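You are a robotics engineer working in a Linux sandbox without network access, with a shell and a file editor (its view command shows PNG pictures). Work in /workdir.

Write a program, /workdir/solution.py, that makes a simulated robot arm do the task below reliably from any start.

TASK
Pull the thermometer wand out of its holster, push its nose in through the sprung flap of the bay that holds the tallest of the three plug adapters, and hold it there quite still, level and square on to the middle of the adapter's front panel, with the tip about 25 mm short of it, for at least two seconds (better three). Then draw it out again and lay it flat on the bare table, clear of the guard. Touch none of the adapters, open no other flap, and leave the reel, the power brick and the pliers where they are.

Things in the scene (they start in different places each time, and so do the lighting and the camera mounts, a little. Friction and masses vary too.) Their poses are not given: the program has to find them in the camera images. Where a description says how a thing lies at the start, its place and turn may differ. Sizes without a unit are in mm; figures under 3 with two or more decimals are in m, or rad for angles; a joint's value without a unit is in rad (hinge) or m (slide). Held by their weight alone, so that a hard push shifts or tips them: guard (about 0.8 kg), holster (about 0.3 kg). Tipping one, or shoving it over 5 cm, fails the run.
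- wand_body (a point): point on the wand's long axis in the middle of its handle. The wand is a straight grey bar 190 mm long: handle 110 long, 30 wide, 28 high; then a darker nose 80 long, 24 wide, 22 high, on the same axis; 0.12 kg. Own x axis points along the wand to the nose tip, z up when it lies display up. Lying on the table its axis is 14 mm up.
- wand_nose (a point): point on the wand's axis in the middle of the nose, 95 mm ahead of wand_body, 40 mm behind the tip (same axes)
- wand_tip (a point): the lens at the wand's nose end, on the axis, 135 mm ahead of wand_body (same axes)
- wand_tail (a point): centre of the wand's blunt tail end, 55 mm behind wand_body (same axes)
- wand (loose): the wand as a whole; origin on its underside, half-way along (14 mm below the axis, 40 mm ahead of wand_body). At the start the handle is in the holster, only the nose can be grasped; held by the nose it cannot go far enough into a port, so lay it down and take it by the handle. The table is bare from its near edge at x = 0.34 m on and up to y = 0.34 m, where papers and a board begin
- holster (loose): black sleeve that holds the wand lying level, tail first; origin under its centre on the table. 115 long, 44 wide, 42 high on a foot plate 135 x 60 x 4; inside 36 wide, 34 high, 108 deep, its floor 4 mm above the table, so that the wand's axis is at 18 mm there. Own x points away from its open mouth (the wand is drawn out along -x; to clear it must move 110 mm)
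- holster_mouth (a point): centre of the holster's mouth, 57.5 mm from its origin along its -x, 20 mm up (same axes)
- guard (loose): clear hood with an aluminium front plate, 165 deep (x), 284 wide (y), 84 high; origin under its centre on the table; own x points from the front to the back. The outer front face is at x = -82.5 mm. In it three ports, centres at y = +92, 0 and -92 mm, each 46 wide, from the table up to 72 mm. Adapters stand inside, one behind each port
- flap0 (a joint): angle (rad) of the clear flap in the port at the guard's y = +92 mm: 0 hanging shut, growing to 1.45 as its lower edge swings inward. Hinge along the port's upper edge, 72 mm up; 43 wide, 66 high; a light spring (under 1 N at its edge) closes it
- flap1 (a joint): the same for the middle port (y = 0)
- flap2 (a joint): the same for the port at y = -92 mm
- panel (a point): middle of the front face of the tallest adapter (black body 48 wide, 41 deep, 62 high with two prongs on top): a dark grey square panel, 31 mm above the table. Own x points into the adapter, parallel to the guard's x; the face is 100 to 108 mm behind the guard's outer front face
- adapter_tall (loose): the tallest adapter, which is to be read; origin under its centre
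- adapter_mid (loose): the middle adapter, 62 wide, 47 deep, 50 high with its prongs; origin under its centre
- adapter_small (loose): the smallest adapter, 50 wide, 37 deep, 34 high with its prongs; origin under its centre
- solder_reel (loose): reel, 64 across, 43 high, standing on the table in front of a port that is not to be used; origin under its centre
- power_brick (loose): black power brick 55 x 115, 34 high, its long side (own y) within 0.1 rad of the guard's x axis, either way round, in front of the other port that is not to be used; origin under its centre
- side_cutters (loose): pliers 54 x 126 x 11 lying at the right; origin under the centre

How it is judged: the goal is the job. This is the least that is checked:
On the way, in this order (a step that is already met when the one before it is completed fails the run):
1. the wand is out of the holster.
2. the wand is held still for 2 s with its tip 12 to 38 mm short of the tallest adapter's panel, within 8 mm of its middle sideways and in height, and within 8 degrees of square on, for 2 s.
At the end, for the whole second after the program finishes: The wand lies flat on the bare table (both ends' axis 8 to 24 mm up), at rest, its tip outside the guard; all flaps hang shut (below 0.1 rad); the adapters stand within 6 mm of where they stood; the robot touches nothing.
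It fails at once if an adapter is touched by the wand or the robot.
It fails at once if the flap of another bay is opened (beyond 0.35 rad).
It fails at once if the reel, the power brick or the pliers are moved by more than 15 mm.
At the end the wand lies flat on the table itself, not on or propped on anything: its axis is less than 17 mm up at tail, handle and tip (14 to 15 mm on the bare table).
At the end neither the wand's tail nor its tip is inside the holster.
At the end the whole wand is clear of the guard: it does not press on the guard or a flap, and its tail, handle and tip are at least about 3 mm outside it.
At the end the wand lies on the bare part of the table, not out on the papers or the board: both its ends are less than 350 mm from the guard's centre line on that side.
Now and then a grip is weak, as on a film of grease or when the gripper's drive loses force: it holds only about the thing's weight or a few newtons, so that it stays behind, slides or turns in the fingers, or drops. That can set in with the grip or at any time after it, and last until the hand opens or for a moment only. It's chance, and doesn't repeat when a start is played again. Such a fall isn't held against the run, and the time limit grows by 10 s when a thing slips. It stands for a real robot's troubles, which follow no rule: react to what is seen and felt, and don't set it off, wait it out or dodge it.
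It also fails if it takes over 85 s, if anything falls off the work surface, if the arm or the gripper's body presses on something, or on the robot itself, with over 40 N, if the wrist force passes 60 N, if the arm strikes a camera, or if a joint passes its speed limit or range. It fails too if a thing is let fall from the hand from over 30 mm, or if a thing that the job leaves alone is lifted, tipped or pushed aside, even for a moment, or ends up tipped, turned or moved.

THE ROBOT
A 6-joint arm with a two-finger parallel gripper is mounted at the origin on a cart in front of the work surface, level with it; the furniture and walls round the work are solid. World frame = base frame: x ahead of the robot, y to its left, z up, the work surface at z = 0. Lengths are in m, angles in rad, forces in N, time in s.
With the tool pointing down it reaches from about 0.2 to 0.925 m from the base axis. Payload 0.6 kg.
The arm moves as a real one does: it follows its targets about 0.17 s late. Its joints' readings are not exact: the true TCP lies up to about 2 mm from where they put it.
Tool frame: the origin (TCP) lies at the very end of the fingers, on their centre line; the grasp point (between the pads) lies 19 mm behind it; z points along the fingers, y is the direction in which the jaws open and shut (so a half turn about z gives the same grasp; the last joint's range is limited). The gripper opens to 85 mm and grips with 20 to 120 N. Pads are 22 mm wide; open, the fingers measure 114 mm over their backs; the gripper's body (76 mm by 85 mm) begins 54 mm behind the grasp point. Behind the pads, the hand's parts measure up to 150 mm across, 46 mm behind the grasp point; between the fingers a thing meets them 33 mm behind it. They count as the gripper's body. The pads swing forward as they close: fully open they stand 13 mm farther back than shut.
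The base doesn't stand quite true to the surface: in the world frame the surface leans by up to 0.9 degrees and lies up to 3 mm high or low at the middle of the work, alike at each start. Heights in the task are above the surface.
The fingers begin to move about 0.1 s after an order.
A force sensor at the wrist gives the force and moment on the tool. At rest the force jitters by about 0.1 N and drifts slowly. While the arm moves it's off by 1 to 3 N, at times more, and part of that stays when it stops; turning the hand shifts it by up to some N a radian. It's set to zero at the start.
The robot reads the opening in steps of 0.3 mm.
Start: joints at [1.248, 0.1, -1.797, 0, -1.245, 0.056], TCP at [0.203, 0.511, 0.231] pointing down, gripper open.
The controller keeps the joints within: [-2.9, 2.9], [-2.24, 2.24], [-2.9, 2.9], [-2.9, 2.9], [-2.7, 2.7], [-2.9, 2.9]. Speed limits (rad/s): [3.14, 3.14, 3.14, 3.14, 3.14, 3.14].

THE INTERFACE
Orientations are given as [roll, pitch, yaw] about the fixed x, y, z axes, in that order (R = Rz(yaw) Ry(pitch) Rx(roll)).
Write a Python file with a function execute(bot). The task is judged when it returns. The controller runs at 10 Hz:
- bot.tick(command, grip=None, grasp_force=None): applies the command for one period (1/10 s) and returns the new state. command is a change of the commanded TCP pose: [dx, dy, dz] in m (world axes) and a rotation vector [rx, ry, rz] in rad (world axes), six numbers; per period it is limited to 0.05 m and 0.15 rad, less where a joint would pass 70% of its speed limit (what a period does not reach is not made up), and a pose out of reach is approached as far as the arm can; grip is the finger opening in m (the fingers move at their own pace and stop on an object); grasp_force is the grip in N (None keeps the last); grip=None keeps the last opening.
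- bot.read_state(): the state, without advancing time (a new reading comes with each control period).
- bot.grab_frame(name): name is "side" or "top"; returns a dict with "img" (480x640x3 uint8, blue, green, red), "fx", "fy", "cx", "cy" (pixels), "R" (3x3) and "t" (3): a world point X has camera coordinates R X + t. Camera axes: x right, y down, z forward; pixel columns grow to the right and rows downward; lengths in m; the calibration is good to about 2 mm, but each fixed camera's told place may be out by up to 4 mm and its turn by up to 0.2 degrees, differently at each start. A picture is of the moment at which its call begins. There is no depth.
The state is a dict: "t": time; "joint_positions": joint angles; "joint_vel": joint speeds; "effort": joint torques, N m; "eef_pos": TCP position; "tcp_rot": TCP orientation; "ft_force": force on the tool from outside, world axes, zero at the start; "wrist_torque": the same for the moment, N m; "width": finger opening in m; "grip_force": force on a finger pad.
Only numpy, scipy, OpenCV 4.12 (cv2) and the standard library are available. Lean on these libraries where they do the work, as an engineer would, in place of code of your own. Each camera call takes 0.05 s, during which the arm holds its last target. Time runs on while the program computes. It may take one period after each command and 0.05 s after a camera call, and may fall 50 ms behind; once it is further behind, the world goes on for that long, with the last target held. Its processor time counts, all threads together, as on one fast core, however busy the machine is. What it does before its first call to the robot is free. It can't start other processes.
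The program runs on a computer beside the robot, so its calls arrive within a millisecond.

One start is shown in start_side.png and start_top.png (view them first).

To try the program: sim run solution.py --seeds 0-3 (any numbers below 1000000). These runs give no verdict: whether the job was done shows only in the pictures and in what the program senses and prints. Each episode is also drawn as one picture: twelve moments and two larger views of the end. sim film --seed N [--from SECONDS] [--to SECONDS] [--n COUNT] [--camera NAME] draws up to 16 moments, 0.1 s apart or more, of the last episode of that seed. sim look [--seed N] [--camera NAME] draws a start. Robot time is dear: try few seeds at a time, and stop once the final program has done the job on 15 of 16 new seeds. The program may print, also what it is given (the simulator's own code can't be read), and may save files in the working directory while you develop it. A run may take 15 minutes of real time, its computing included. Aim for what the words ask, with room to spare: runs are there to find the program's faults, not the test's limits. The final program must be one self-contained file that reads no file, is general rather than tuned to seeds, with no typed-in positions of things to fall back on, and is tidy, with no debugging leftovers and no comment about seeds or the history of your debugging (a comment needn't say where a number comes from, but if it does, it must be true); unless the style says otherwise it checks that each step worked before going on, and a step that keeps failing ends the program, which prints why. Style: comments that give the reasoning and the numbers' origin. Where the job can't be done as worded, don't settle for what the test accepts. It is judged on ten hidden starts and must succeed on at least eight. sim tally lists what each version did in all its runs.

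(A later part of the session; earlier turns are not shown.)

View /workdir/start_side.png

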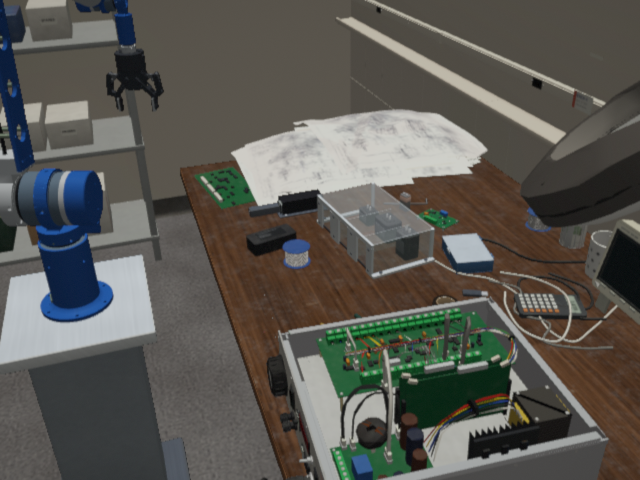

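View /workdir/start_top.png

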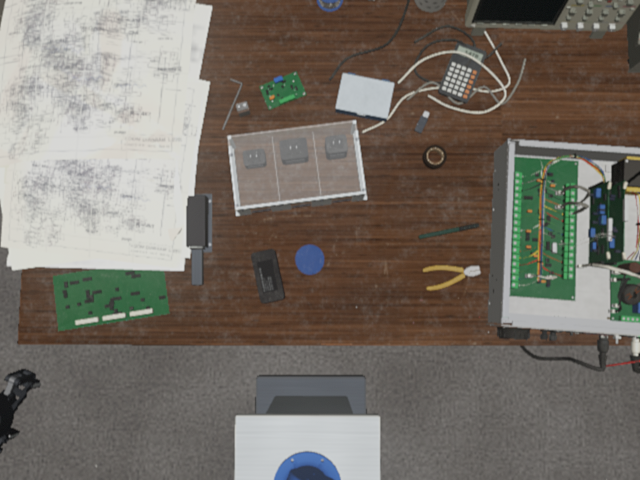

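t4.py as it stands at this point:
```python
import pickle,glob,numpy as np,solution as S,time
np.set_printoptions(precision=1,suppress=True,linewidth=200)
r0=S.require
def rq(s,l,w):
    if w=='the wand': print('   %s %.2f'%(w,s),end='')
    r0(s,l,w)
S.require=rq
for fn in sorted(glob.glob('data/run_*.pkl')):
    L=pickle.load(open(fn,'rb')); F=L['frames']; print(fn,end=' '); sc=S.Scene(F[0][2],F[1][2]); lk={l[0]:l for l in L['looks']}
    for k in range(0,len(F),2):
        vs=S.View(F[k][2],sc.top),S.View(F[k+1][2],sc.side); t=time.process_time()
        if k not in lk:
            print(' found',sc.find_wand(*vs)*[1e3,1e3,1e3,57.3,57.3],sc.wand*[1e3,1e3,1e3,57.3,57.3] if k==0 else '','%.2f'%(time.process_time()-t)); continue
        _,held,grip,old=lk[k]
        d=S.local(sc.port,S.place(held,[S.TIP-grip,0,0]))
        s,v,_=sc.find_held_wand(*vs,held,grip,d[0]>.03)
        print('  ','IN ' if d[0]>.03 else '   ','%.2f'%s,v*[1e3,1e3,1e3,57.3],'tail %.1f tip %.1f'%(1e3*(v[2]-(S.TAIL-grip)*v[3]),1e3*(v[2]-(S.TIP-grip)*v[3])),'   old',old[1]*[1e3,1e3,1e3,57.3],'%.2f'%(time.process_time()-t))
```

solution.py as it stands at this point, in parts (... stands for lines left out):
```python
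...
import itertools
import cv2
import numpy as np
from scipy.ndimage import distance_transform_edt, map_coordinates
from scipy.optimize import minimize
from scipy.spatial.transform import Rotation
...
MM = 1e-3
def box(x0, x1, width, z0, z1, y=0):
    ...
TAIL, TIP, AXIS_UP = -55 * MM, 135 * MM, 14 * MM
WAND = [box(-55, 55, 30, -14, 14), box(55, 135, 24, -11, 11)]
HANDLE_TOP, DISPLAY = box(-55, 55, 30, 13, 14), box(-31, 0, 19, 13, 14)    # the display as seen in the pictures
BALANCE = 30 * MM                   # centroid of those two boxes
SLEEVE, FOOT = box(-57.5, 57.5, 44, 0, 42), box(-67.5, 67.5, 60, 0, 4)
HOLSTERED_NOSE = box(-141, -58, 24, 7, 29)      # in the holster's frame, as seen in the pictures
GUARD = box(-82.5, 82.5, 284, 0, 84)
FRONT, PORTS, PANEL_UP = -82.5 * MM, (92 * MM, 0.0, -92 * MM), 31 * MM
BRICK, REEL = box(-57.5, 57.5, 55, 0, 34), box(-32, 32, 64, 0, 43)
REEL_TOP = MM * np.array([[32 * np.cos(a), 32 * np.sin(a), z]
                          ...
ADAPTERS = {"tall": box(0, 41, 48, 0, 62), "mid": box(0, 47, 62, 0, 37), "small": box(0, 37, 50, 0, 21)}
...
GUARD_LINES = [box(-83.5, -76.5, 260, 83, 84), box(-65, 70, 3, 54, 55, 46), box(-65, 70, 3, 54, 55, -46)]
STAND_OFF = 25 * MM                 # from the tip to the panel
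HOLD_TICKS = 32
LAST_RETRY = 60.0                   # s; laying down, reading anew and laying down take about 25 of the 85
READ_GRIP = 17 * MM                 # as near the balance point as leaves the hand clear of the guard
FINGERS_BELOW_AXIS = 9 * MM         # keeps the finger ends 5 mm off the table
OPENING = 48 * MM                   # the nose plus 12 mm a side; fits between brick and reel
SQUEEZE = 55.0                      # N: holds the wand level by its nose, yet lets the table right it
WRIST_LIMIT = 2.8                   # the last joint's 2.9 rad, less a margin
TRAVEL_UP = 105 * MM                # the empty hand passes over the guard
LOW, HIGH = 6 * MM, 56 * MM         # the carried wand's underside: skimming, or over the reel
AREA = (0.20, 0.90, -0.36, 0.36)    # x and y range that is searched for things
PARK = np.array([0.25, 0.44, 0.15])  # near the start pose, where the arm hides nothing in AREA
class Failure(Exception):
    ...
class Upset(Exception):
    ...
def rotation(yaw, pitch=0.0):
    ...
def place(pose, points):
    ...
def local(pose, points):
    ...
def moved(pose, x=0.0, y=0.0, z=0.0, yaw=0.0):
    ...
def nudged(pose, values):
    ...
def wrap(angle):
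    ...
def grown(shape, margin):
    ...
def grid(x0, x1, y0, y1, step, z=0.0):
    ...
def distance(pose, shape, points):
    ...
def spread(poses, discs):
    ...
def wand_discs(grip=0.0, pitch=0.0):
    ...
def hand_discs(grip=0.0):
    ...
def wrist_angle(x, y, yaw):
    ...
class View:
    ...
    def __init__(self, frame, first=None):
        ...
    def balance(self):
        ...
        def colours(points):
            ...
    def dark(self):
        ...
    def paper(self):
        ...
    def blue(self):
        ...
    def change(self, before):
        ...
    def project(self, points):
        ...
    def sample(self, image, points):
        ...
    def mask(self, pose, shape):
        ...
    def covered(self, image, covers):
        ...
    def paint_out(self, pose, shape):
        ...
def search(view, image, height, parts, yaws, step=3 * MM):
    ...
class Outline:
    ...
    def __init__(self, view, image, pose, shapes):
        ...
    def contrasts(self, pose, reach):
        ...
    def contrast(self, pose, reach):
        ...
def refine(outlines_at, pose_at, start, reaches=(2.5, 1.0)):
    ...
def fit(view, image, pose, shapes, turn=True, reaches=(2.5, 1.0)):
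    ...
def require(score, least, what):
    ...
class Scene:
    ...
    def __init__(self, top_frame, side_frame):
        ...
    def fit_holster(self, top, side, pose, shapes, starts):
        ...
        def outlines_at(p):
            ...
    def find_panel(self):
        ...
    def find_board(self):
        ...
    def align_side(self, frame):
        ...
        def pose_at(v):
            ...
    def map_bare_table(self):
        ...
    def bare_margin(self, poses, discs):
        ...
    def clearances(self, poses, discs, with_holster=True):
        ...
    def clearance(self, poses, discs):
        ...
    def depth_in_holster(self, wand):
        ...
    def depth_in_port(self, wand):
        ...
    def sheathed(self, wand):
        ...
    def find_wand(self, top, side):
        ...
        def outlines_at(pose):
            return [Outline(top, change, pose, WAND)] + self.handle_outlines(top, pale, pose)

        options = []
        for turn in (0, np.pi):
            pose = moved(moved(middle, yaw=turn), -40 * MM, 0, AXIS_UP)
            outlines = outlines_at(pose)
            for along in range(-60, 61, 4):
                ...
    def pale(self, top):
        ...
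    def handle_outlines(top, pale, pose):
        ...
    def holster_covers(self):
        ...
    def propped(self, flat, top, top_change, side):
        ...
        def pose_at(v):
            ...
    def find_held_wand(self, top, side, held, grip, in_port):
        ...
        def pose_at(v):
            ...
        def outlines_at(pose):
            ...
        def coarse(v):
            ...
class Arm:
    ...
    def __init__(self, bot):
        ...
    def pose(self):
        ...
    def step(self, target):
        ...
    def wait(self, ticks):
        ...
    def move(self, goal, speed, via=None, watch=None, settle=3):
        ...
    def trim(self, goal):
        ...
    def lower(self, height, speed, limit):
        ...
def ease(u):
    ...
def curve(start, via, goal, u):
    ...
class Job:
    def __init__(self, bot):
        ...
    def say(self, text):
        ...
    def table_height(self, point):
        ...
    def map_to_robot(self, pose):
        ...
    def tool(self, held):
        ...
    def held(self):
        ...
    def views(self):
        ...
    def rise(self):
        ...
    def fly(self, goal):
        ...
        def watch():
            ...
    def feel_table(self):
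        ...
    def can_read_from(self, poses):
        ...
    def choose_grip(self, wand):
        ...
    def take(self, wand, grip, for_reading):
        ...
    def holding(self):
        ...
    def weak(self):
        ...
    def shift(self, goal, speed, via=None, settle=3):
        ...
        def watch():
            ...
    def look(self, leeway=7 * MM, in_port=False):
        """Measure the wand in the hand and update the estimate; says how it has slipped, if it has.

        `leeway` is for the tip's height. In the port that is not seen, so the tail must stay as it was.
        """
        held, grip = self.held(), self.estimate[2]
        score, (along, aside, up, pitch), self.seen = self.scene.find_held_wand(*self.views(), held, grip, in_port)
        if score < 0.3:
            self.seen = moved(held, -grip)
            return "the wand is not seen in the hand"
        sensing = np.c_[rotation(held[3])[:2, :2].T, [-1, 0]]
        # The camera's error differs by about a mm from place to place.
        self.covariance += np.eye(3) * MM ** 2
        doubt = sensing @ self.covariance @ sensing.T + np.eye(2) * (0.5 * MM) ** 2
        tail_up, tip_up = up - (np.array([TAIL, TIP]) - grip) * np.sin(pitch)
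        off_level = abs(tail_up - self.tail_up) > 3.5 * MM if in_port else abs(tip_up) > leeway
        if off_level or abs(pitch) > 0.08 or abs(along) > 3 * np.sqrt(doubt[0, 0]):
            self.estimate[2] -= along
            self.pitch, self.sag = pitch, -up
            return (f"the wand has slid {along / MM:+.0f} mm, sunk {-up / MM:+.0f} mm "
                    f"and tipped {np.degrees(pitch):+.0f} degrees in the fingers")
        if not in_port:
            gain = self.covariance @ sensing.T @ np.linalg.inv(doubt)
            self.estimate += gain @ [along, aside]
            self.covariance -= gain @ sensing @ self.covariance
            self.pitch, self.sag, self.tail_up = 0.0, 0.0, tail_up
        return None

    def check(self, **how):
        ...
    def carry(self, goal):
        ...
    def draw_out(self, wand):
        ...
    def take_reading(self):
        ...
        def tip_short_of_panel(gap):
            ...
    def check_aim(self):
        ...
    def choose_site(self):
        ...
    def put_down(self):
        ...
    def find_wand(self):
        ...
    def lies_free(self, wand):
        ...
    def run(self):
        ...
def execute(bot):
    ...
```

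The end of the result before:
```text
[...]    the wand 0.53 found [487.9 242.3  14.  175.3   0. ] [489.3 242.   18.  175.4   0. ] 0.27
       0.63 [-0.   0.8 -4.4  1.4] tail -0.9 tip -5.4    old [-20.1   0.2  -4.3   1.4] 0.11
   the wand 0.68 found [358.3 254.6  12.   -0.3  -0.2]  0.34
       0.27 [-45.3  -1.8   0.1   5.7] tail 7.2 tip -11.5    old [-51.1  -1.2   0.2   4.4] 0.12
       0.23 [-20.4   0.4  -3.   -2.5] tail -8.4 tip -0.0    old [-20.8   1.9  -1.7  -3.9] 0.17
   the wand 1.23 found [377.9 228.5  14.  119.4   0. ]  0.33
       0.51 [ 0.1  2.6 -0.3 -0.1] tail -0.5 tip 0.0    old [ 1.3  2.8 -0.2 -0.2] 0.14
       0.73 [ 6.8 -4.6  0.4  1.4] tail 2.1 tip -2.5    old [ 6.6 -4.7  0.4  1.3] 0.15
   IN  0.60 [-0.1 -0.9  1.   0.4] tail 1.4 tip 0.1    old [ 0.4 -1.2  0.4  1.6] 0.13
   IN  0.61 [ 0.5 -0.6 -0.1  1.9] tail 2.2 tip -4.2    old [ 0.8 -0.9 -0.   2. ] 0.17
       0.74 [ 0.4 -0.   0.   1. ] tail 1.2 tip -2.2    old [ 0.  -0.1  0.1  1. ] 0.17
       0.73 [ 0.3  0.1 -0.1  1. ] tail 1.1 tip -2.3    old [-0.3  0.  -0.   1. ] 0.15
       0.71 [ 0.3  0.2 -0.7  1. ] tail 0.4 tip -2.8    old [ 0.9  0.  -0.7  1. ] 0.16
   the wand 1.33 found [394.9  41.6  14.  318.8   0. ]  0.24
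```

```bash
cd /workdir; sed -i 's/for along in range(-60, 61, 4):/for along in range(-100, 101, 4):/; s/if score < 0.3:/if score < 0.25:/' solution.py; OMP_NUM_THREADS=1 python3 t4.py | grep found | tail -5; awk 'length>120{print FILENAME": "FNR": "length}' solution.py; cat -n solution.py
```

```text
   the wand 1.25 found [401.  -74.8  14.   12.5   0. ]  0.22
   the wand 0.53 found [487.9 242.3  14.  175.3   0. ] [489.3 242.   18.  175.4   0. ] 0.25
   the wand 0.68 found [362.5 253.8  14.  180.1   0. ]  0.23
   the wand 1.23 found [377.9 228.5  14.  119.4   0. ]  0.23
   the wand 1.33 found [394.9  41.6  14.  318.8   0. ]  0.23
solution.py: 150: 129
solution.py: 265: 127
solution.py: 298: 121
solution.py: 381: 122
solution.py: 403: 128
solution.py: 489: 126
solution.py: 764: 123
solution.py: 800: 129
solution.py: 849: 126
solution.py: 911: 121
     1	"""Read the tallest plug adapter with the thermometer wand.
     2	
     3	The wand is drawn out of its holster by the nose, laid down, taken by the handle, turned
     4	round, held in front of the adapter and laid down again. One loop drives all this: look where
     5	the wand lies, take it, do as much as that grip allows, put it down. So a wand that slips or
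     6	drops is simply found and taken again.
     7	
     8	Things are placed in the "map": the top camera's idea of x and y, and the height above the
     9	table. The camera's error (up to 9 mm) is measured by looking at the wand in the hand.
    10	A pose is [x, y, z, yaw, pitch], with the pitch positive nose down.
    11	"""
    12	import itertools
    13	
    14	import cv2
    15	import numpy as np
    16	from scipy.ndimage import distance_transform_edt, map_coordinates
    17	from scipy.optimize import minimize
    18	from scipy.spatial.transform import Rotation
    19	
    20	cv2.setNumThreads(1)
    21	MM = 1e-3
    22	
    23	
    24	def box(x0, x1, width, z0, z1, y=0):
    25	    """Corners of a box given in mm; the first is the lowest, the last the highest."""
    26	    return MM * np.array(list(itertools.product((x0, x1), (y - width / 2, y + width / 2), (z0, z1))))
    27	
    28	
    29	# Sizes from the task. The wand's origin is the middle of its handle, on its axis.
    30	TAIL, TIP, AXIS_UP = -55 * MM, 135 * MM, 14 * MM
    31	WAND = [box(-55, 55, 30, -14, 14), box(55, 135, 24, -11, 11)]
    32	HANDLE_TOP, DISPLAY = box(-55, 55, 30, 13, 14), box(-31, 0, 19, 13, 14)    # the display as seen in the pictures
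    33	BALANCE = 30 * MM                   # centroid of those two boxes
    34	SLEEVE, FOOT = box(-57.5, 57.5, 44, 0, 42), box(-67.5, 67.5, 60, 0, 4)
    35	HOLSTERED_NOSE = box(-141, -58, 24, 7, 29)      # in the holster's frame, as seen in the pictures
    36	GUARD = box(-82.5, 82.5, 284, 0, 84)
    37	FRONT, PORTS, PANEL_UP = -82.5 * MM, (92 * MM, 0.0, -92 * MM), 31 * MM
    38	BRICK, REEL = box(-57.5, 57.5, 55, 0, 34), box(-32, 32, 64, 0, 43)
    39	REEL_TOP = MM * np.array([[32 * np.cos(a), 32 * np.sin(a), z]
    40	                          for a in np.arange(16) * np.pi / 8 for z in (41, 43)])
    41	# Origin in the middle of the front face's lower edge. The two lower ones without their
    42	# prongs, for which 13 mm is allowed.
    43	ADAPTERS = {"tall": box(0, 41, 48, 0, 62), "mid": box(0, 47, 62, 0, 37), "small": box(0, 37, 50, 0, 21)}
    44	# The guard's sharpest bright lines, measured in the top pictures: front bar and dividers.
    45	GUARD_LINES = [box(-83.5, -76.5, 260, 83, 84), box(-65, 70, 3, 54, 55, 46), box(-65, 70, 3, 54, 55, -46)]
    46	
    47	STAND_OFF = 25 * MM                 # from the tip to the panel
    48	HOLD_TICKS = 32
    49	LAST_RETRY = 60.0                   # s; laying down, reading anew and laying down take about 25 of the 85
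    50	READ_GRIP = 17 * MM                 # as near the balance point as leaves the hand clear of the guard
    51	FINGERS_BELOW_AXIS = 9 * MM         # keeps the finger ends 5 mm off the table
    52	OPENING = 48 * MM                   # the nose plus 12 mm a side; fits between brick and reel
    53	SQUEEZE = 55.0                      # N: holds the wand level by its nose, yet lets the table right it
    54	WRIST_LIMIT = 2.8                   # the last joint's 2.9 rad, less a margin
    55	TRAVEL_UP = 105 * MM                # the empty hand passes over the guard
    56	LOW, HIGH = 6 * MM, 56 * MM         # the carried wand's underside: skimming, or over the reel
    57	AREA = (0.20, 0.90, -0.36, 0.36)    # x and y range that is searched for things
    58	PARK = np.array([0.25, 0.44, 0.15])  # near the start pose, where the arm hides nothing in AREA
    59	
    60	
    61	class Failure(Exception):
    62	    """The job cannot go on."""
    63	
    64	
    65	class Upset(Exception):
    66	    """The wand has slipped or met something: it must be put down and taken afresh."""
    67	
    68	
    69	# ---------------------------------------------------------------- geometry
    70	
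    71	def rotation(yaw, pitch=0.0):
    72	    c, s, cp, sp = np.cos(yaw), np.sin(yaw), np.cos(pitch), np.sin(pitch)
    73	    return np.array([[c * cp, -s, c * sp], [s * cp, c, s * sp], [-sp, 0, cp]])
    74	
    75	
    76	def place(pose, points):
    77	    return np.asarray(points) @ rotation(*pose[3:]).T + pose[:3]
    78	
    79	
    80	def local(pose, points):
    81	    return (np.asarray(points) - pose[:3]) @ rotation(*pose[3:])
    82	
    83	
    84	def moved(pose, x=0.0, y=0.0, z=0.0, yaw=0.0):
    85	    """The pose shifted along its own axes, then turned."""
    86	    return np.r_[place(pose, [x, y, z]), pose[3] + yaw, pose[4]]
    87	
    88	
    89	def nudged(pose, values):
    90	    """The pose moved by fitted values: mm along, mm aside and, if given, hundredths of a rad."""
    91	    return moved(pose, values[0] * MM, values[1] * MM, yaw=0.01 * sum(values[2:]))
    92	
    93	
    94	def wrap(angle):
    95	    return (angle + np.pi) % (2 * np.pi) - np.pi
    96	
    97	
    98	def grown(shape, margin):
    99	    return shape + margin * np.sign(shape - shape.mean(0))
   100	
   101	
   102	def grid(x0, x1, y0, y1, step, z=0.0):
   103	    x, y = np.meshgrid(np.arange(x0, x1, step), np.arange(y0, y1, step), indexing="ij")
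   104	    return np.stack([x, y, np.full_like(x, z)], -1)
   105	
   106	
   107	def distance(pose, shape, points):
   108	    """Signed horizontal distance of points from a box."""
   109	    d = np.abs(local(pose, points) - shape.mean(0))[..., :2] - np.ptp(shape, axis=0)[:2] / 2
   110	    return np.linalg.norm(np.maximum(d, 0), axis=-1) + np.minimum(d.max(-1), 0)
   111	
   112	
   113	def spread(poses, discs):
   114	    """Discs [x, y, underside, radius] placed at many level poses [x, y, z, yaw] at once."""
   115	    x, y, z, yaw = (np.asarray(poses)[..., i, None] for i in range(4))
   116	    c, s = np.cos(yaw), np.sin(yaw)
   117	    return np.stack([x + c * discs[:, 0] - s * discs[:, 1],
   118	                     y + s * discs[:, 0] + c * discs[:, 1], z + discs[:, 2]], -1)
   119	
   120	
   121	def wand_discs(grip=0.0, pitch=0.0):
   122	    """The wand as upright discs, about the point `grip` of its axis."""
   123	    along = np.linspace(TAIL + 10 * MM, TIP - 10 * MM, 11) - grip
   124	    return np.array([[a * np.cos(pitch), 0, -AXIS_UP - a * np.sin(pitch), 15 * MM] for a in along])
   125	
   126	
   127	def hand_discs(grip=0.0):
   128	    """The hand at OPENING as upright discs, relative to the wand's axis: fingers, links, body."""
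   129	    fingers = [[0, y, 0, 13] for y in (-28, 28)]
   130	    links = [[0, y, 42, 20] for y in (-35, -17, 0, 17, 35)] + [[0, y, 58, 20] for y in (-46, 46)]
   131	    return MM * np.array(fingers + links + [[0, 0, 73, 45]]) + [grip, 0, -FINGERS_BELOW_AXIS, 0]
   132	
   133	
   134	def wrist_angle(x, y, yaw):
   135	    """The last joint's angle with the tool down; the arm's plane runs 31 mm beside its base axis."""
   136	    return np.arctan2(y, x) + np.arcsin(31 * MM / np.hypot(x, y)) - yaw
   137	
   138	
   139	# ---------------------------------------------------------------- vision
   140	
   141	class View:
   142	    """One picture. A later view takes its colour balance and its camera from the `first`."""
   143	
   144	    def __init__(self, frame, first=None):
   145	        self.axes = np.asarray(frame["R"])
   146	        self.eye = first.eye if first else -self.axes.T @ frame["t"]
   147	        self.focal = np.array([frame["fx"], frame["fy"]])
   148	        self.centre = np.array([frame["cx"], frame["cy"]])
   149	        self.raw = frame["img"].astype(np.float32)
   150	        self.white, self.wood_red, self.wood_light = (first.white, first.wood_red, first.wood_light) if first else self.balance()
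   151	        # Red less blue is 1 on the wood, about 0 on anything grey, and linear across an edge.
   152	        self.wood = cv2.transform(self.raw, np.array([[-1, 0, 1]]) / self.white / self.wood_red)
   153	        self.light = cv2.transform(self.raw, np.ones((1, 3)) / self.white / 3)
   154	
   155	    def balance(self):
   156	        """White is the brightest tenth of the table (the papers); wood is most of its near part."""
   157	        def colours(points):
   158	            return np.stack([self.sample(c, points).ravel() for c in cv2.split(self.raw)], 1)
   159	
   160	        table = colours(grid(0.34, 0.90, -0.35, 0.60, 10 * MM))
   161	        white = np.median(table[table.sum(1) >= np.percentile(table.sum(1), 90)], 0)
   162	        wood = colours(grid(0.34, 0.60, -0.30, 0.25, 10 * MM)) / white
   163	        return white, np.median(wood[:, 2] - wood[:, 0]), np.median(wood.mean(1))
   164	
   165	    def dark(self):
   166	        """About 1 on dark grey things, 0 on wood and on paper."""
   167	        return (1 - np.minimum(self.wood, 1.2)) * np.clip((1 - self.light) / 0.55, 0, 1)
   168	
   169	    def paper(self):
   170	        return self.light > 0.72
   171	
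   172	    def blue(self):
   173	        return np.clip(-self.wood - 0.3, 0, 1)
   174	
   175	    def change(self, before):
   176	        """1 where the colour differs from an earlier view by 40 levels or more."""
   177	        squares = cv2.transform((self.raw - before.raw) ** 2, np.ones((1, 3)))
   178	        return np.minimum(np.sqrt(squares) / 40, 1)
   179	
   180	    def project(self, points):
   181	        p = (points - self.eye) @ self.axes.T
   182	        return p[..., :2] / p[..., 2:] * self.focal + self.centre
   183	
   184	    def sample(self, image, points):
   185	        return map_coordinates(image, np.moveaxis(self.project(points), -1, 0)[::-1], order=1)
   186	
   187	    def mask(self, pose, shape):
   188	        """The pixels that a convex shape covers."""
   189	        hull = cv2.convexHull(np.round(self.project(place(pose, shape))).astype(np.int32))
   190	        return cv2.fillConvexPoly(np.zeros(self.light.shape, np.uint8), hull, 1) > 0
   191	
   192	    def covered(self, image, covers):
   193	        """The image, made unknown (NaN) where any of the placed shapes covers it."""
   194	        return np.where(np.any([self.mask(*cover) for cover in covers], 0), np.float32(np.nan), image)
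   195	
   196	    def paint_out(self, pose, shape):
   197	        """Fill a thing in from its surroundings, so that `change` will show it too."""
   198	        self.raw = np.float32(cv2.inpaint(np.uint8(self.raw), np.uint8(self.mask(pose, shape)), 3, cv2.INPAINT_TELEA))
   199	
   200	
   201	def search(view, image, height, parts, yaws, step=3 * MM):
   202	    """Best level pose for a template of weighted boxes (earlier ones cover later ones)."""
   203	    cells = grid(*AREA, step, height)
   204	    plan = view.sample(image, cells).astype(np.float32)
   205	    reach = step * np.ceil(max(np.linalg.norm(shape[:, :2], axis=1).max() for shape, _ in parts) / step)
   206	    patch = grid(-reach, reach + step / 2, -reach, reach + step / 2, step)
   207	    best_score, best_pose = -np.inf, None
   208	    for yaw in yaws:
   209	        kernel = np.zeros(patch.shape[:2], np.float32)
   210	        for shape, weight in parts:
   211	            part = (distance(np.array([0, 0, 0, yaw, 0]), shape, patch) <= 0) & (kernel == 0)
   212	            kernel[part] = weight / part.sum()
   213	        scores = cv2.filter2D(plan, -1, kernel, borderType=cv2.BORDER_CONSTANT)
   214	        if scores.max() > best_score:
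   215	            best_score, best_pose = scores.max(), np.r_[cells.reshape(-1, 3)[scores.argmax(), :2], 0, yaw, 0]
   216	    return best_score, best_pose
   217	
   218	
   219	class Outline:
   220	    """A point for each pixel along the outline of some convex shapes, and how well they fit."""
   221	
   222	    def __init__(self, view, image, pose, shapes):
   223	        self.view, self.image = view, image
   224	        corners = [np.float32(view.project(place(pose, shape))) for shape in shapes]
   225	        points, normals = [], []
   226	        for shape, pixels in zip(shapes, corners):
   227	            others = [cv2.convexHull(other) for other in corners if other is not pixels]
   228	            hull = cv2.convexHull(pixels, returnPoints=False)[:, 0]
   229	            for i, j in zip(hull, np.roll(hull, -1)):
   230	                edge = np.float64(pixels[j] - pixels[i])
   231	                length = np.hypot(*edge)
   232	                for t in np.arange(0.5, length) / length:
   233	                    if all(cv2.pointPolygonTest(other, tuple(pixels[i] + t * edge), True) < -0.7 for other in others):
   234	                        points.append(shape[i] + t * (shape[j] - shape[i]))
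   235	                        normals.append([edge[1] / length, -edge[0] / length])
   236	        self.points, self.normals = np.array(points), np.array(normals)
   237	
   238	    def contrasts(self, pose, reach):
   239	        """Inside less outside, `reach` pixels to either side of each point that is not covered."""
   240	        pixels, step = self.view.project(place(pose, self.points)), reach * self.normals
   241	        values = map_coordinates(self.image, np.r_[pixels - step, pixels + step].T[::-1], order=1)
   242	        contrasts = values[:len(pixels)] - values[len(pixels):]
   243	        return contrasts[np.isfinite(contrasts)]
   244	
   245	    def contrast(self, pose, reach):
   246	        return self.contrasts(pose, reach).sum()
   247	
   248	
   249	def refine(outlines_at, pose_at, start, reaches=(2.5, 1.0)):
   250	    """Raise the outlines' contrast over parameters scaled to about a mm: widely, then finely."""
   251	    values = np.array(start, float)
   252	    for reach in reaches:
   253	        outlines = outlines_at(pose_at(values))
   254	        count = max(sum(len(o.contrasts(pose_at(values), reach)) for o in outlines), 1)
   255	        simplex = values + reach * np.eye(len(values) + 1, len(values), -1)
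   256	        result = minimize(lambda v: -sum(o.contrast(pose_at(v), reach) for o in outlines) / count,
   257	                          values, method="Nelder-Mead",
   258	                          options={"initial_simplex": simplex, "xatol": 0.1, "fatol": 1e-3})
   259	        values = result.x
   260	    return -result.fun, values
   261	
   262	
   263	def fit(view, image, pose, shapes, turn=True, reaches=(2.5, 1.0)):
< truncated lines 279-702 >
...olding(self):
   688	        return self.arm.state["width"] > 15 * MM
   689	
   690	    def weak(self):
   691	        return self.arm.state["grip_force"] < 0.7 * SQUEEZE
   692	
   693	    def shift(self, goal, speed, via=None, settle=3):
   694	        """Move the held wand; stop if it is lost or runs into something."""
   695	        forces, squeeze = [self.arm.state["ft_force"]], self.arm.state["grip_force"]
   696	
   697	        def watch():
   698	            if not self.holding():
   699	                raise Upset("the wand has left the fingers")
   700	            # A sound grip's force is steady to 1 N. A weak one still serves to drag the wand along.
   701	            now = self.arm.state["grip_force"]
   702	            if self.reading and (self.weak() or abs(now - squeeze) > 3):
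   703	                raise Upset(f"the grip has faltered ({now:.0f} N)")
   704	            # The sensor wanders by several N as the hand turns, so only a quick rise counts.
   705	            forces.append(self.arm.state["ft_force"])
   706	            if np.linalg.norm(forces[-1] - forces[-5:][0]) > 12:
   707	                self.arm.move(self.arm.pose(), 0.5)
   708	                raise Upset("the wand or the hand met something")
   709	
   710	        self.arm.move(self.tool(goal), speed, None if via is None else self.tool(via), watch, settle)
   711	
   712	    def look(self, leeway=7 * MM, in_port=False):
   713	        """Measure the wand in the hand and update the estimate; says how it has slipped, if it has.
   714	
   715	        `leeway` is for the tip's height. In the port that is not seen, so the tail must stay as it was.
   716	        """
   717	        held, grip = self.held(), self.estimate[2]
   718	        score, (along, aside, up, pitch), self.seen = self.scene.find_held_wand(*self.views(), held, grip, in_port)
   719	        if score < 0.25:
   720	            self.seen = moved(held, -grip)
   721	            return "the wand is not seen in the hand"
   722	        sensing = np.c_[rotation(held[3])[:2, :2].T, [-1, 0]]
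   723	        # The camera's error differs by about a mm from place to place.
   724	        self.covariance += np.eye(3) * MM ** 2
   725	        doubt = sensing @ self.covariance @ sensing.T + np.eye(2) * (0.5 * MM) ** 2
   726	        tail_up, tip_up = up - (np.array([TAIL, TIP]) - grip) * np.sin(pitch)
   727	        off_level = abs(tail_up - self.tail_up) > 3.5 * MM if in_port else abs(tip_up) > leeway
   728	        if off_level or abs(pitch) > 0.08 or abs(along) > 3 * np.sqrt(doubt[0, 0]):
   729	            self.estimate[2] -= along
   730	            self.pitch, self.sag = pitch, -up
   731	            return (f"the wand has slid {along / MM:+.0f} mm, sunk {-up / MM:+.0f} mm "
   732	                    f"and tipped {np.degrees(pitch):+.0f} degrees in the fingers")
   733	        if not in_port:
   734	            gain = self.covariance @ sensing.T @ np.linalg.inv(doubt)
   735	            self.estimate += gain @ [along, aside]
   736	            self.covariance -= gain @ sensing @ self.covariance
   737	            self.pitch, self.sag, self.tail_up = 0.0, 0.0, tail_up
   738	        return None
   739	
   740	    def check(self, **how):
   741	        if trouble := self.look(**how):
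   742	            raise Upset(trouble)
   743	
   744	    def carry(self, goal):
   745	        """Carry the wand to `goal` round the guard, as low as the things in the way allow."""
   746	        scene, grip, start, goal = self.scene, self.estimate[2], self.held()[:4], goal[:4].copy()
   747	        wand = wand_discs(grip, self.pitch) - [0, 0, self.sag, 0]
   748	        discs, drop = np.r_[wand, hand_discs()], -wand[:, 2].min()
   749	        # Of the goal's equal yaws, the one that suits the wrist.
   750	        wrist = wrist_angle(*goal[:2], goal[3] + self.turn)
   751	        goal[3] += wrist - wrap(wrist)
   752	        swing = (goal - start)[3] / 2
   753	        bends = np.array(list(itertools.product(np.arange(-0.24, 0.13, 0.04), np.arange(-0.15, 0.16, 0.05), [0],
   754	                                                (-swing, 0, swing))))
   755	        best, least = (np.inf,), min(3 * MM, scene.clearance(start, discs) - MM)
   756	        for height in (LOW + drop, HIGH + drop):
   757	            a, b = (np.r_[p[:2], height, p[3]] for p in (start, goal))
   758	            vias = (a + b) / 2 + bends
   759	            paths = curve(a, vias, b, np.linspace(0, 1, 21))
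   760	            room = scene.clearance(paths, discs)
   761	            points = spread(paths, np.array([[along - grip, 0, 0] for along in (TAIL, BALANCE, TIP)]))
   762	            strides = np.linalg.norm(np.diff(points, axis=1), axis=-1).max(-1)
   763	            # A short way, with 15 mm of room, and the wand's weight well over the table in case it drops.
   764	            risk = np.maximum(15 * MM - room, 0) / MM + np.maximum(scene.edge + 70 * MM - points[..., 1, 0], 0) / (15 * MM)
   765	            cost = (strides * (1 + risk[:, 1:])).sum(1) + 5 * height + 0.05 * np.abs(bends[:, 3])
   766	            cost[room.min(1) < least] = np.inf
   767	            cost[np.abs(wrist_angle(paths[..., 0], paths[..., 1], paths[..., 3] + self.turn)).max(1) > 2.87] = np.inf
   768	            if cost.min() < best[0]:
   769	                best = (cost.min(), a, vias[cost.argmin()], b)
   770	        if len(best) == 1:
   771	            raise Failure("no free way to carry the wand")
   772	        _, a, via, b = best
   773	        high, below = a[2] > LOW + drop, np.r_[start[:2], AXIS_UP, start[3]]
   774	        if high and self.weak() and scene.clearance(below, np.r_[wand_discs(grip), hand_discs()]) > 0:
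   775	            if place(self.held(), [BALANCE - grip, 0, 0])[0] > scene.edge + 20 * MM:
   776	                raise Upset("the grip is too weak to lift the wand over anything")
   777	        self.shift(a, 0.15, settle=1)
   778	        if high and not self.reading:
   779	            # Lifted off what it leant on, a loose wand tips further, and would sweep things along.
   780	            before = abs(self.pitch)
   781	            self.arm.wait(2)
   782	            self.look()
   783	            if abs(self.pitch) > before + 0.06:
   784	                return self.carry(goal)
   785	        self.shift(b, 0.3, via, settle=2)
   786	
   787	    def draw_out(self, wand):
   788	        """Lift the wand by under half the holster's 6 mm of headroom, and free it if it is in there or in a port."""
   789	        scene = self.scene
   790	        self.shift(self.held() + [0, 0, 2.5 * MM, 0, 0], 0.05, settle=2)
   791	        start = self.held()
   792	        if depth := scene.depth_in_port(wand):
   793	            self.shift(moved(start, -depth), 0.12)
   794	        elif depth := scene.depth_in_holster(wand):
   795	            # With 6 mm of play sideways, the wand can turn about the mouth by up to 0.3 rad as it
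   796	            # comes out. That is used where straight on would run into the board or the guard.
   797	            mouth = local(start, place(scene.holster, [SLEEVE[0, 0], 0, 0]))[0]
   798	            discs, options = np.r_[wand_discs(self.estimate[2]), hand_discs()], []
   799	            for veer in np.arange(-0.3, 0.31, 0.1):
   800	                path = np.array([moved(moved(start, mouth, yaw=veer * u), depth * u - mouth)[:4] for u in np.linspace(0, 1, 11)])
   801	                shortfall = np.maximum(12 * MM - scene.clearances(path, discs, with_holster=False), 0)
   802	                options.append((shortfall.sum() + 0.01 * abs(veer), path))
   803	            path = min(options, key=lambda option: option[0])[1]
   804	            self.shift(path[-1], 0.15, via=2 * path[5] - (path[0] + path[-1]) / 2)
   805	
   806	    def take_reading(self):
   807	        scene, self.reading = self.scene, True
   808	        self.shift(self.held() + [0, 0, 15 * MM, 0, 0], 0.08)
   809	        self.check()
   810	
   811	        def tip_short_of_panel(gap):
   812	            held = moved(scene.panel, self.estimate[2] - TIP - gap)
   813	            held[3] = self.held()[3] + wrap(held[3] - self.held()[3])
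   814	            return held
   815	
   816	        # Far enough out that the tip is clear of the flap even before the camera's error is known.
   817	        outside = local(scene.port, scene.panel[:3])[0] + 28 * MM
   818	        self.carry(tip_short_of_panel(outside))
   819	        self.shift(tip_short_of_panel(outside), 0.15)
   820	        self.check(leeway=4.5 * MM)
   821	        self.shift(tip_short_of_panel(outside), 0.05, settle=1)
   822	        try:
   823	            self.shift(tip_short_of_panel(STAND_OFF), 0.1)
   824	            self.arm.trim(self.tool(tip_short_of_panel(STAND_OFF)))
   825	            self.check_aim()
   826	            self.arm.wait(HOLD_TICKS)
   827	            # A slip does not undo itself: aimed well before and after means aimed well throughout.
   828	            self.check_aim()
   829	        finally:
   830	            if self.holding():
   831	                self.arm.move(self.tool(tip_short_of_panel(outside)), 0.12)
   832	        # Out here the tip's height is seen well. If it has dipped, it may have done so in the hold:
   833	        # read again, unless the time is too short for that.
   834	        if self.arm.state["t"] < LAST_RETRY:
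   835	            self.check(leeway=6 * MM)
   836	        self.read = True
   837	
   838	    def check_aim(self):
   839	        self.check(in_port=True)
   840	        gap, aside, _ = local(self.scene.panel, place(self.seen, [TIP, 0, 0])) / MM
   841	        self.say(f"tip {-gap:.1f} mm short of the panel, {aside:+.1f} mm aside")
   842	        if abs(gap + STAND_OFF / MM) > 8 or abs(aside) > 5:
   843	            raise Upset("the tip is off its mark")
   844	
   845	    def choose_site(self):
   846	        """A pose near the hand where the wand lies free on bare table and can be taken again."""
   847	        scene, grip, here = self.scene, self.estimate[2], self.held()[:4]
   848	        turns = np.r_[0, np.outer([-1, 1], [0.1, 0.2, 0.3, 0.45, 0.6, 0.8, 1.0, 1.3, 1.6, 2.0, 2.4, 2.7]).ravel()]
   849	        moves = np.stack(np.meshgrid(np.arange(-15, 29) * 10 * MM, np.arange(-45, 21) * 10 * MM, 0, turns), -1).reshape(-1, 4)
   850	        sites = np.r_[here[:2], AXIS_UP, here[3]] + moves
   851	        wand = wand_discs(grip)
   852	        keep = scene.bare_margin(sites, wand[::5]) > 0
   853	        keep &= np.abs(wrist_angle(*sites.T[:2], sites[:, 3] + self.turn)) < WRIST_LIMIT
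   854	        keep &= spread(sites, wand[[0, -1]])[..., 0].max(1) < scene.guard[0]
   855	        hands = hand_discs()
   856	        if not self.read:
   857	            hands = np.r_[hands, hand_discs(READ_GRIP - grip)]
   858	            origins = np.c_[spread(sites, np.array([[-grip, 0, 0]]))[:, 0], sites[:, 3]]
   859	            keep &= self.can_read_from(origins + [0, 0, 0, 0.06]) & self.can_read_from(origins - [0, 0, 0, 0.06])
   860	        moves, sites = moves[keep], sites[keep]
   861	        low = np.r_[wand, hands[hands[:, 2] < 0]]
   862	        room = np.minimum(scene.clearance(sites, np.r_[wand, hands]), scene.bare_margin(sites, low))
   863	        if not np.any(room > 5 * MM):
   864	            raise Failure("no free place to lay the wand")
   865	        # Near the hand, with 15 mm of room, and if it can be, 40 mm in from the table's edge.
   866	        overhang = np.maximum(scene.edge + 50 * MM - spread(sites, wand)[..., 0].min(1), 0)
   867	        cost = np.linalg.norm(moves * [1, 1, 0, 0.1], axis=1) - 12 * np.minimum(room, 15 * MM) + 2 * overhang
   868	        return sites[np.argmin(np.where(room > 5 * MM, cost, np.inf))]
   869	
   870	    def put_down(self):
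   871	        """Lay the wand on the table, however it now lies in the fingers, and let go."""
   872	        arm, self.reading = self.arm, False
   873	        if self.holding():
   874	            if trouble := self.look():
   875	                self.say(trouble)
   876	            try:
   877	                # A wand that has stayed behind in the holster or the port is let go where it is.
   878	                if not self.scene.sheathed(self.seen):
   879	                    self.carry(self.choose_site())
   880	            except Upset as upset:
   881	                self.say(upset)
   882	        if self.holding():
   883	            # Pressed on the table with a few N, a wand that has tipped turns level in the fingers.
   884	            floor = self.tool(np.r_[self.held()[:2], AXIS_UP, 0])[2] - 1.5 * MM
   885	            if not arm.lower(floor + 4 * MM + max(self.sag, 0), 40 * MM, 15):
   886	                arm.lower(floor, 10 * MM, 6)
   887	            arm.wait(1)
   888	        arm.opening = OPENING
   889	        arm.wait(3)
   890	
   891	    def find_wand(self):
   892	        """Park the arm out of the cameras' way and look."""
   893	        self.rise()
   894	        # On the way, turn the wrist half-way to where the grip for reading will need it.
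   895	        x, y, _, yaw = self.arm.target
   896	        wrist = (wrist_angle(x, y, yaw) + wrap(wrist_angle(x, y, yaw - self.turn))) / 2
   897	        self.arm.move(np.r_[PARK, wrist_angle(*PARK[:2], 0) - wrist], 0.45, settle=1)
   898	        return self.scene.find_wand(*self.views())
   899	
   900	    def lies_free(self, wand):
   901	        scene = self.scene
   902	        return (not scene.sheathed(wand) and scene.clearance(wand[:4], wand_discs()) > 3 * MM
   903	                and abs(wand[2] - AXIS_UP) < 5 * MM and abs(wand[4]) < 0.06)
   904	
   905	    def run(self):
   906	        scene = self.scene
   907	        self.feel_table()
   908	        wand = scene.wand
   909	        for _ in range(6):
   910	            grip = self.choose_grip(wand)
   911	            ready = not self.read and grip < READ_GRIP + 6 * MM and self.lies_free(wand) and self.can_read_from(wand[:4])
   912	            self.say(f"taking the wand {(TIP - grip) / MM:.0f} mm from its tip")
   913	            try:
   914	                self.take(wand, grip, ready)
   915	                if ready:
   916	                    self.take_reading()
   917	                else:
   918	                    self.draw_out(wand)
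   919	            except Upset as upset:
   920	                self.say(upset)
   921	                self.arm.wait(3)
   922	            self.put_down()
   923	            wand = self.find_wand()
   924	            if self.read and self.lies_free(wand) and scene.bare_margin(wand[:4], wand_discs()) > 0:
   925	                self.say("done: the adapter is read and the wand lies on the bare table")
   926	                return
   927	        raise Failure("the job is still not done after six grips")
   928	
   929	
   930	def execute(bot):
   931	    try:
   932	        Job(bot).run()
   933	    except Failure as failure:
   934	        print(f"giving up: {failure}")
```

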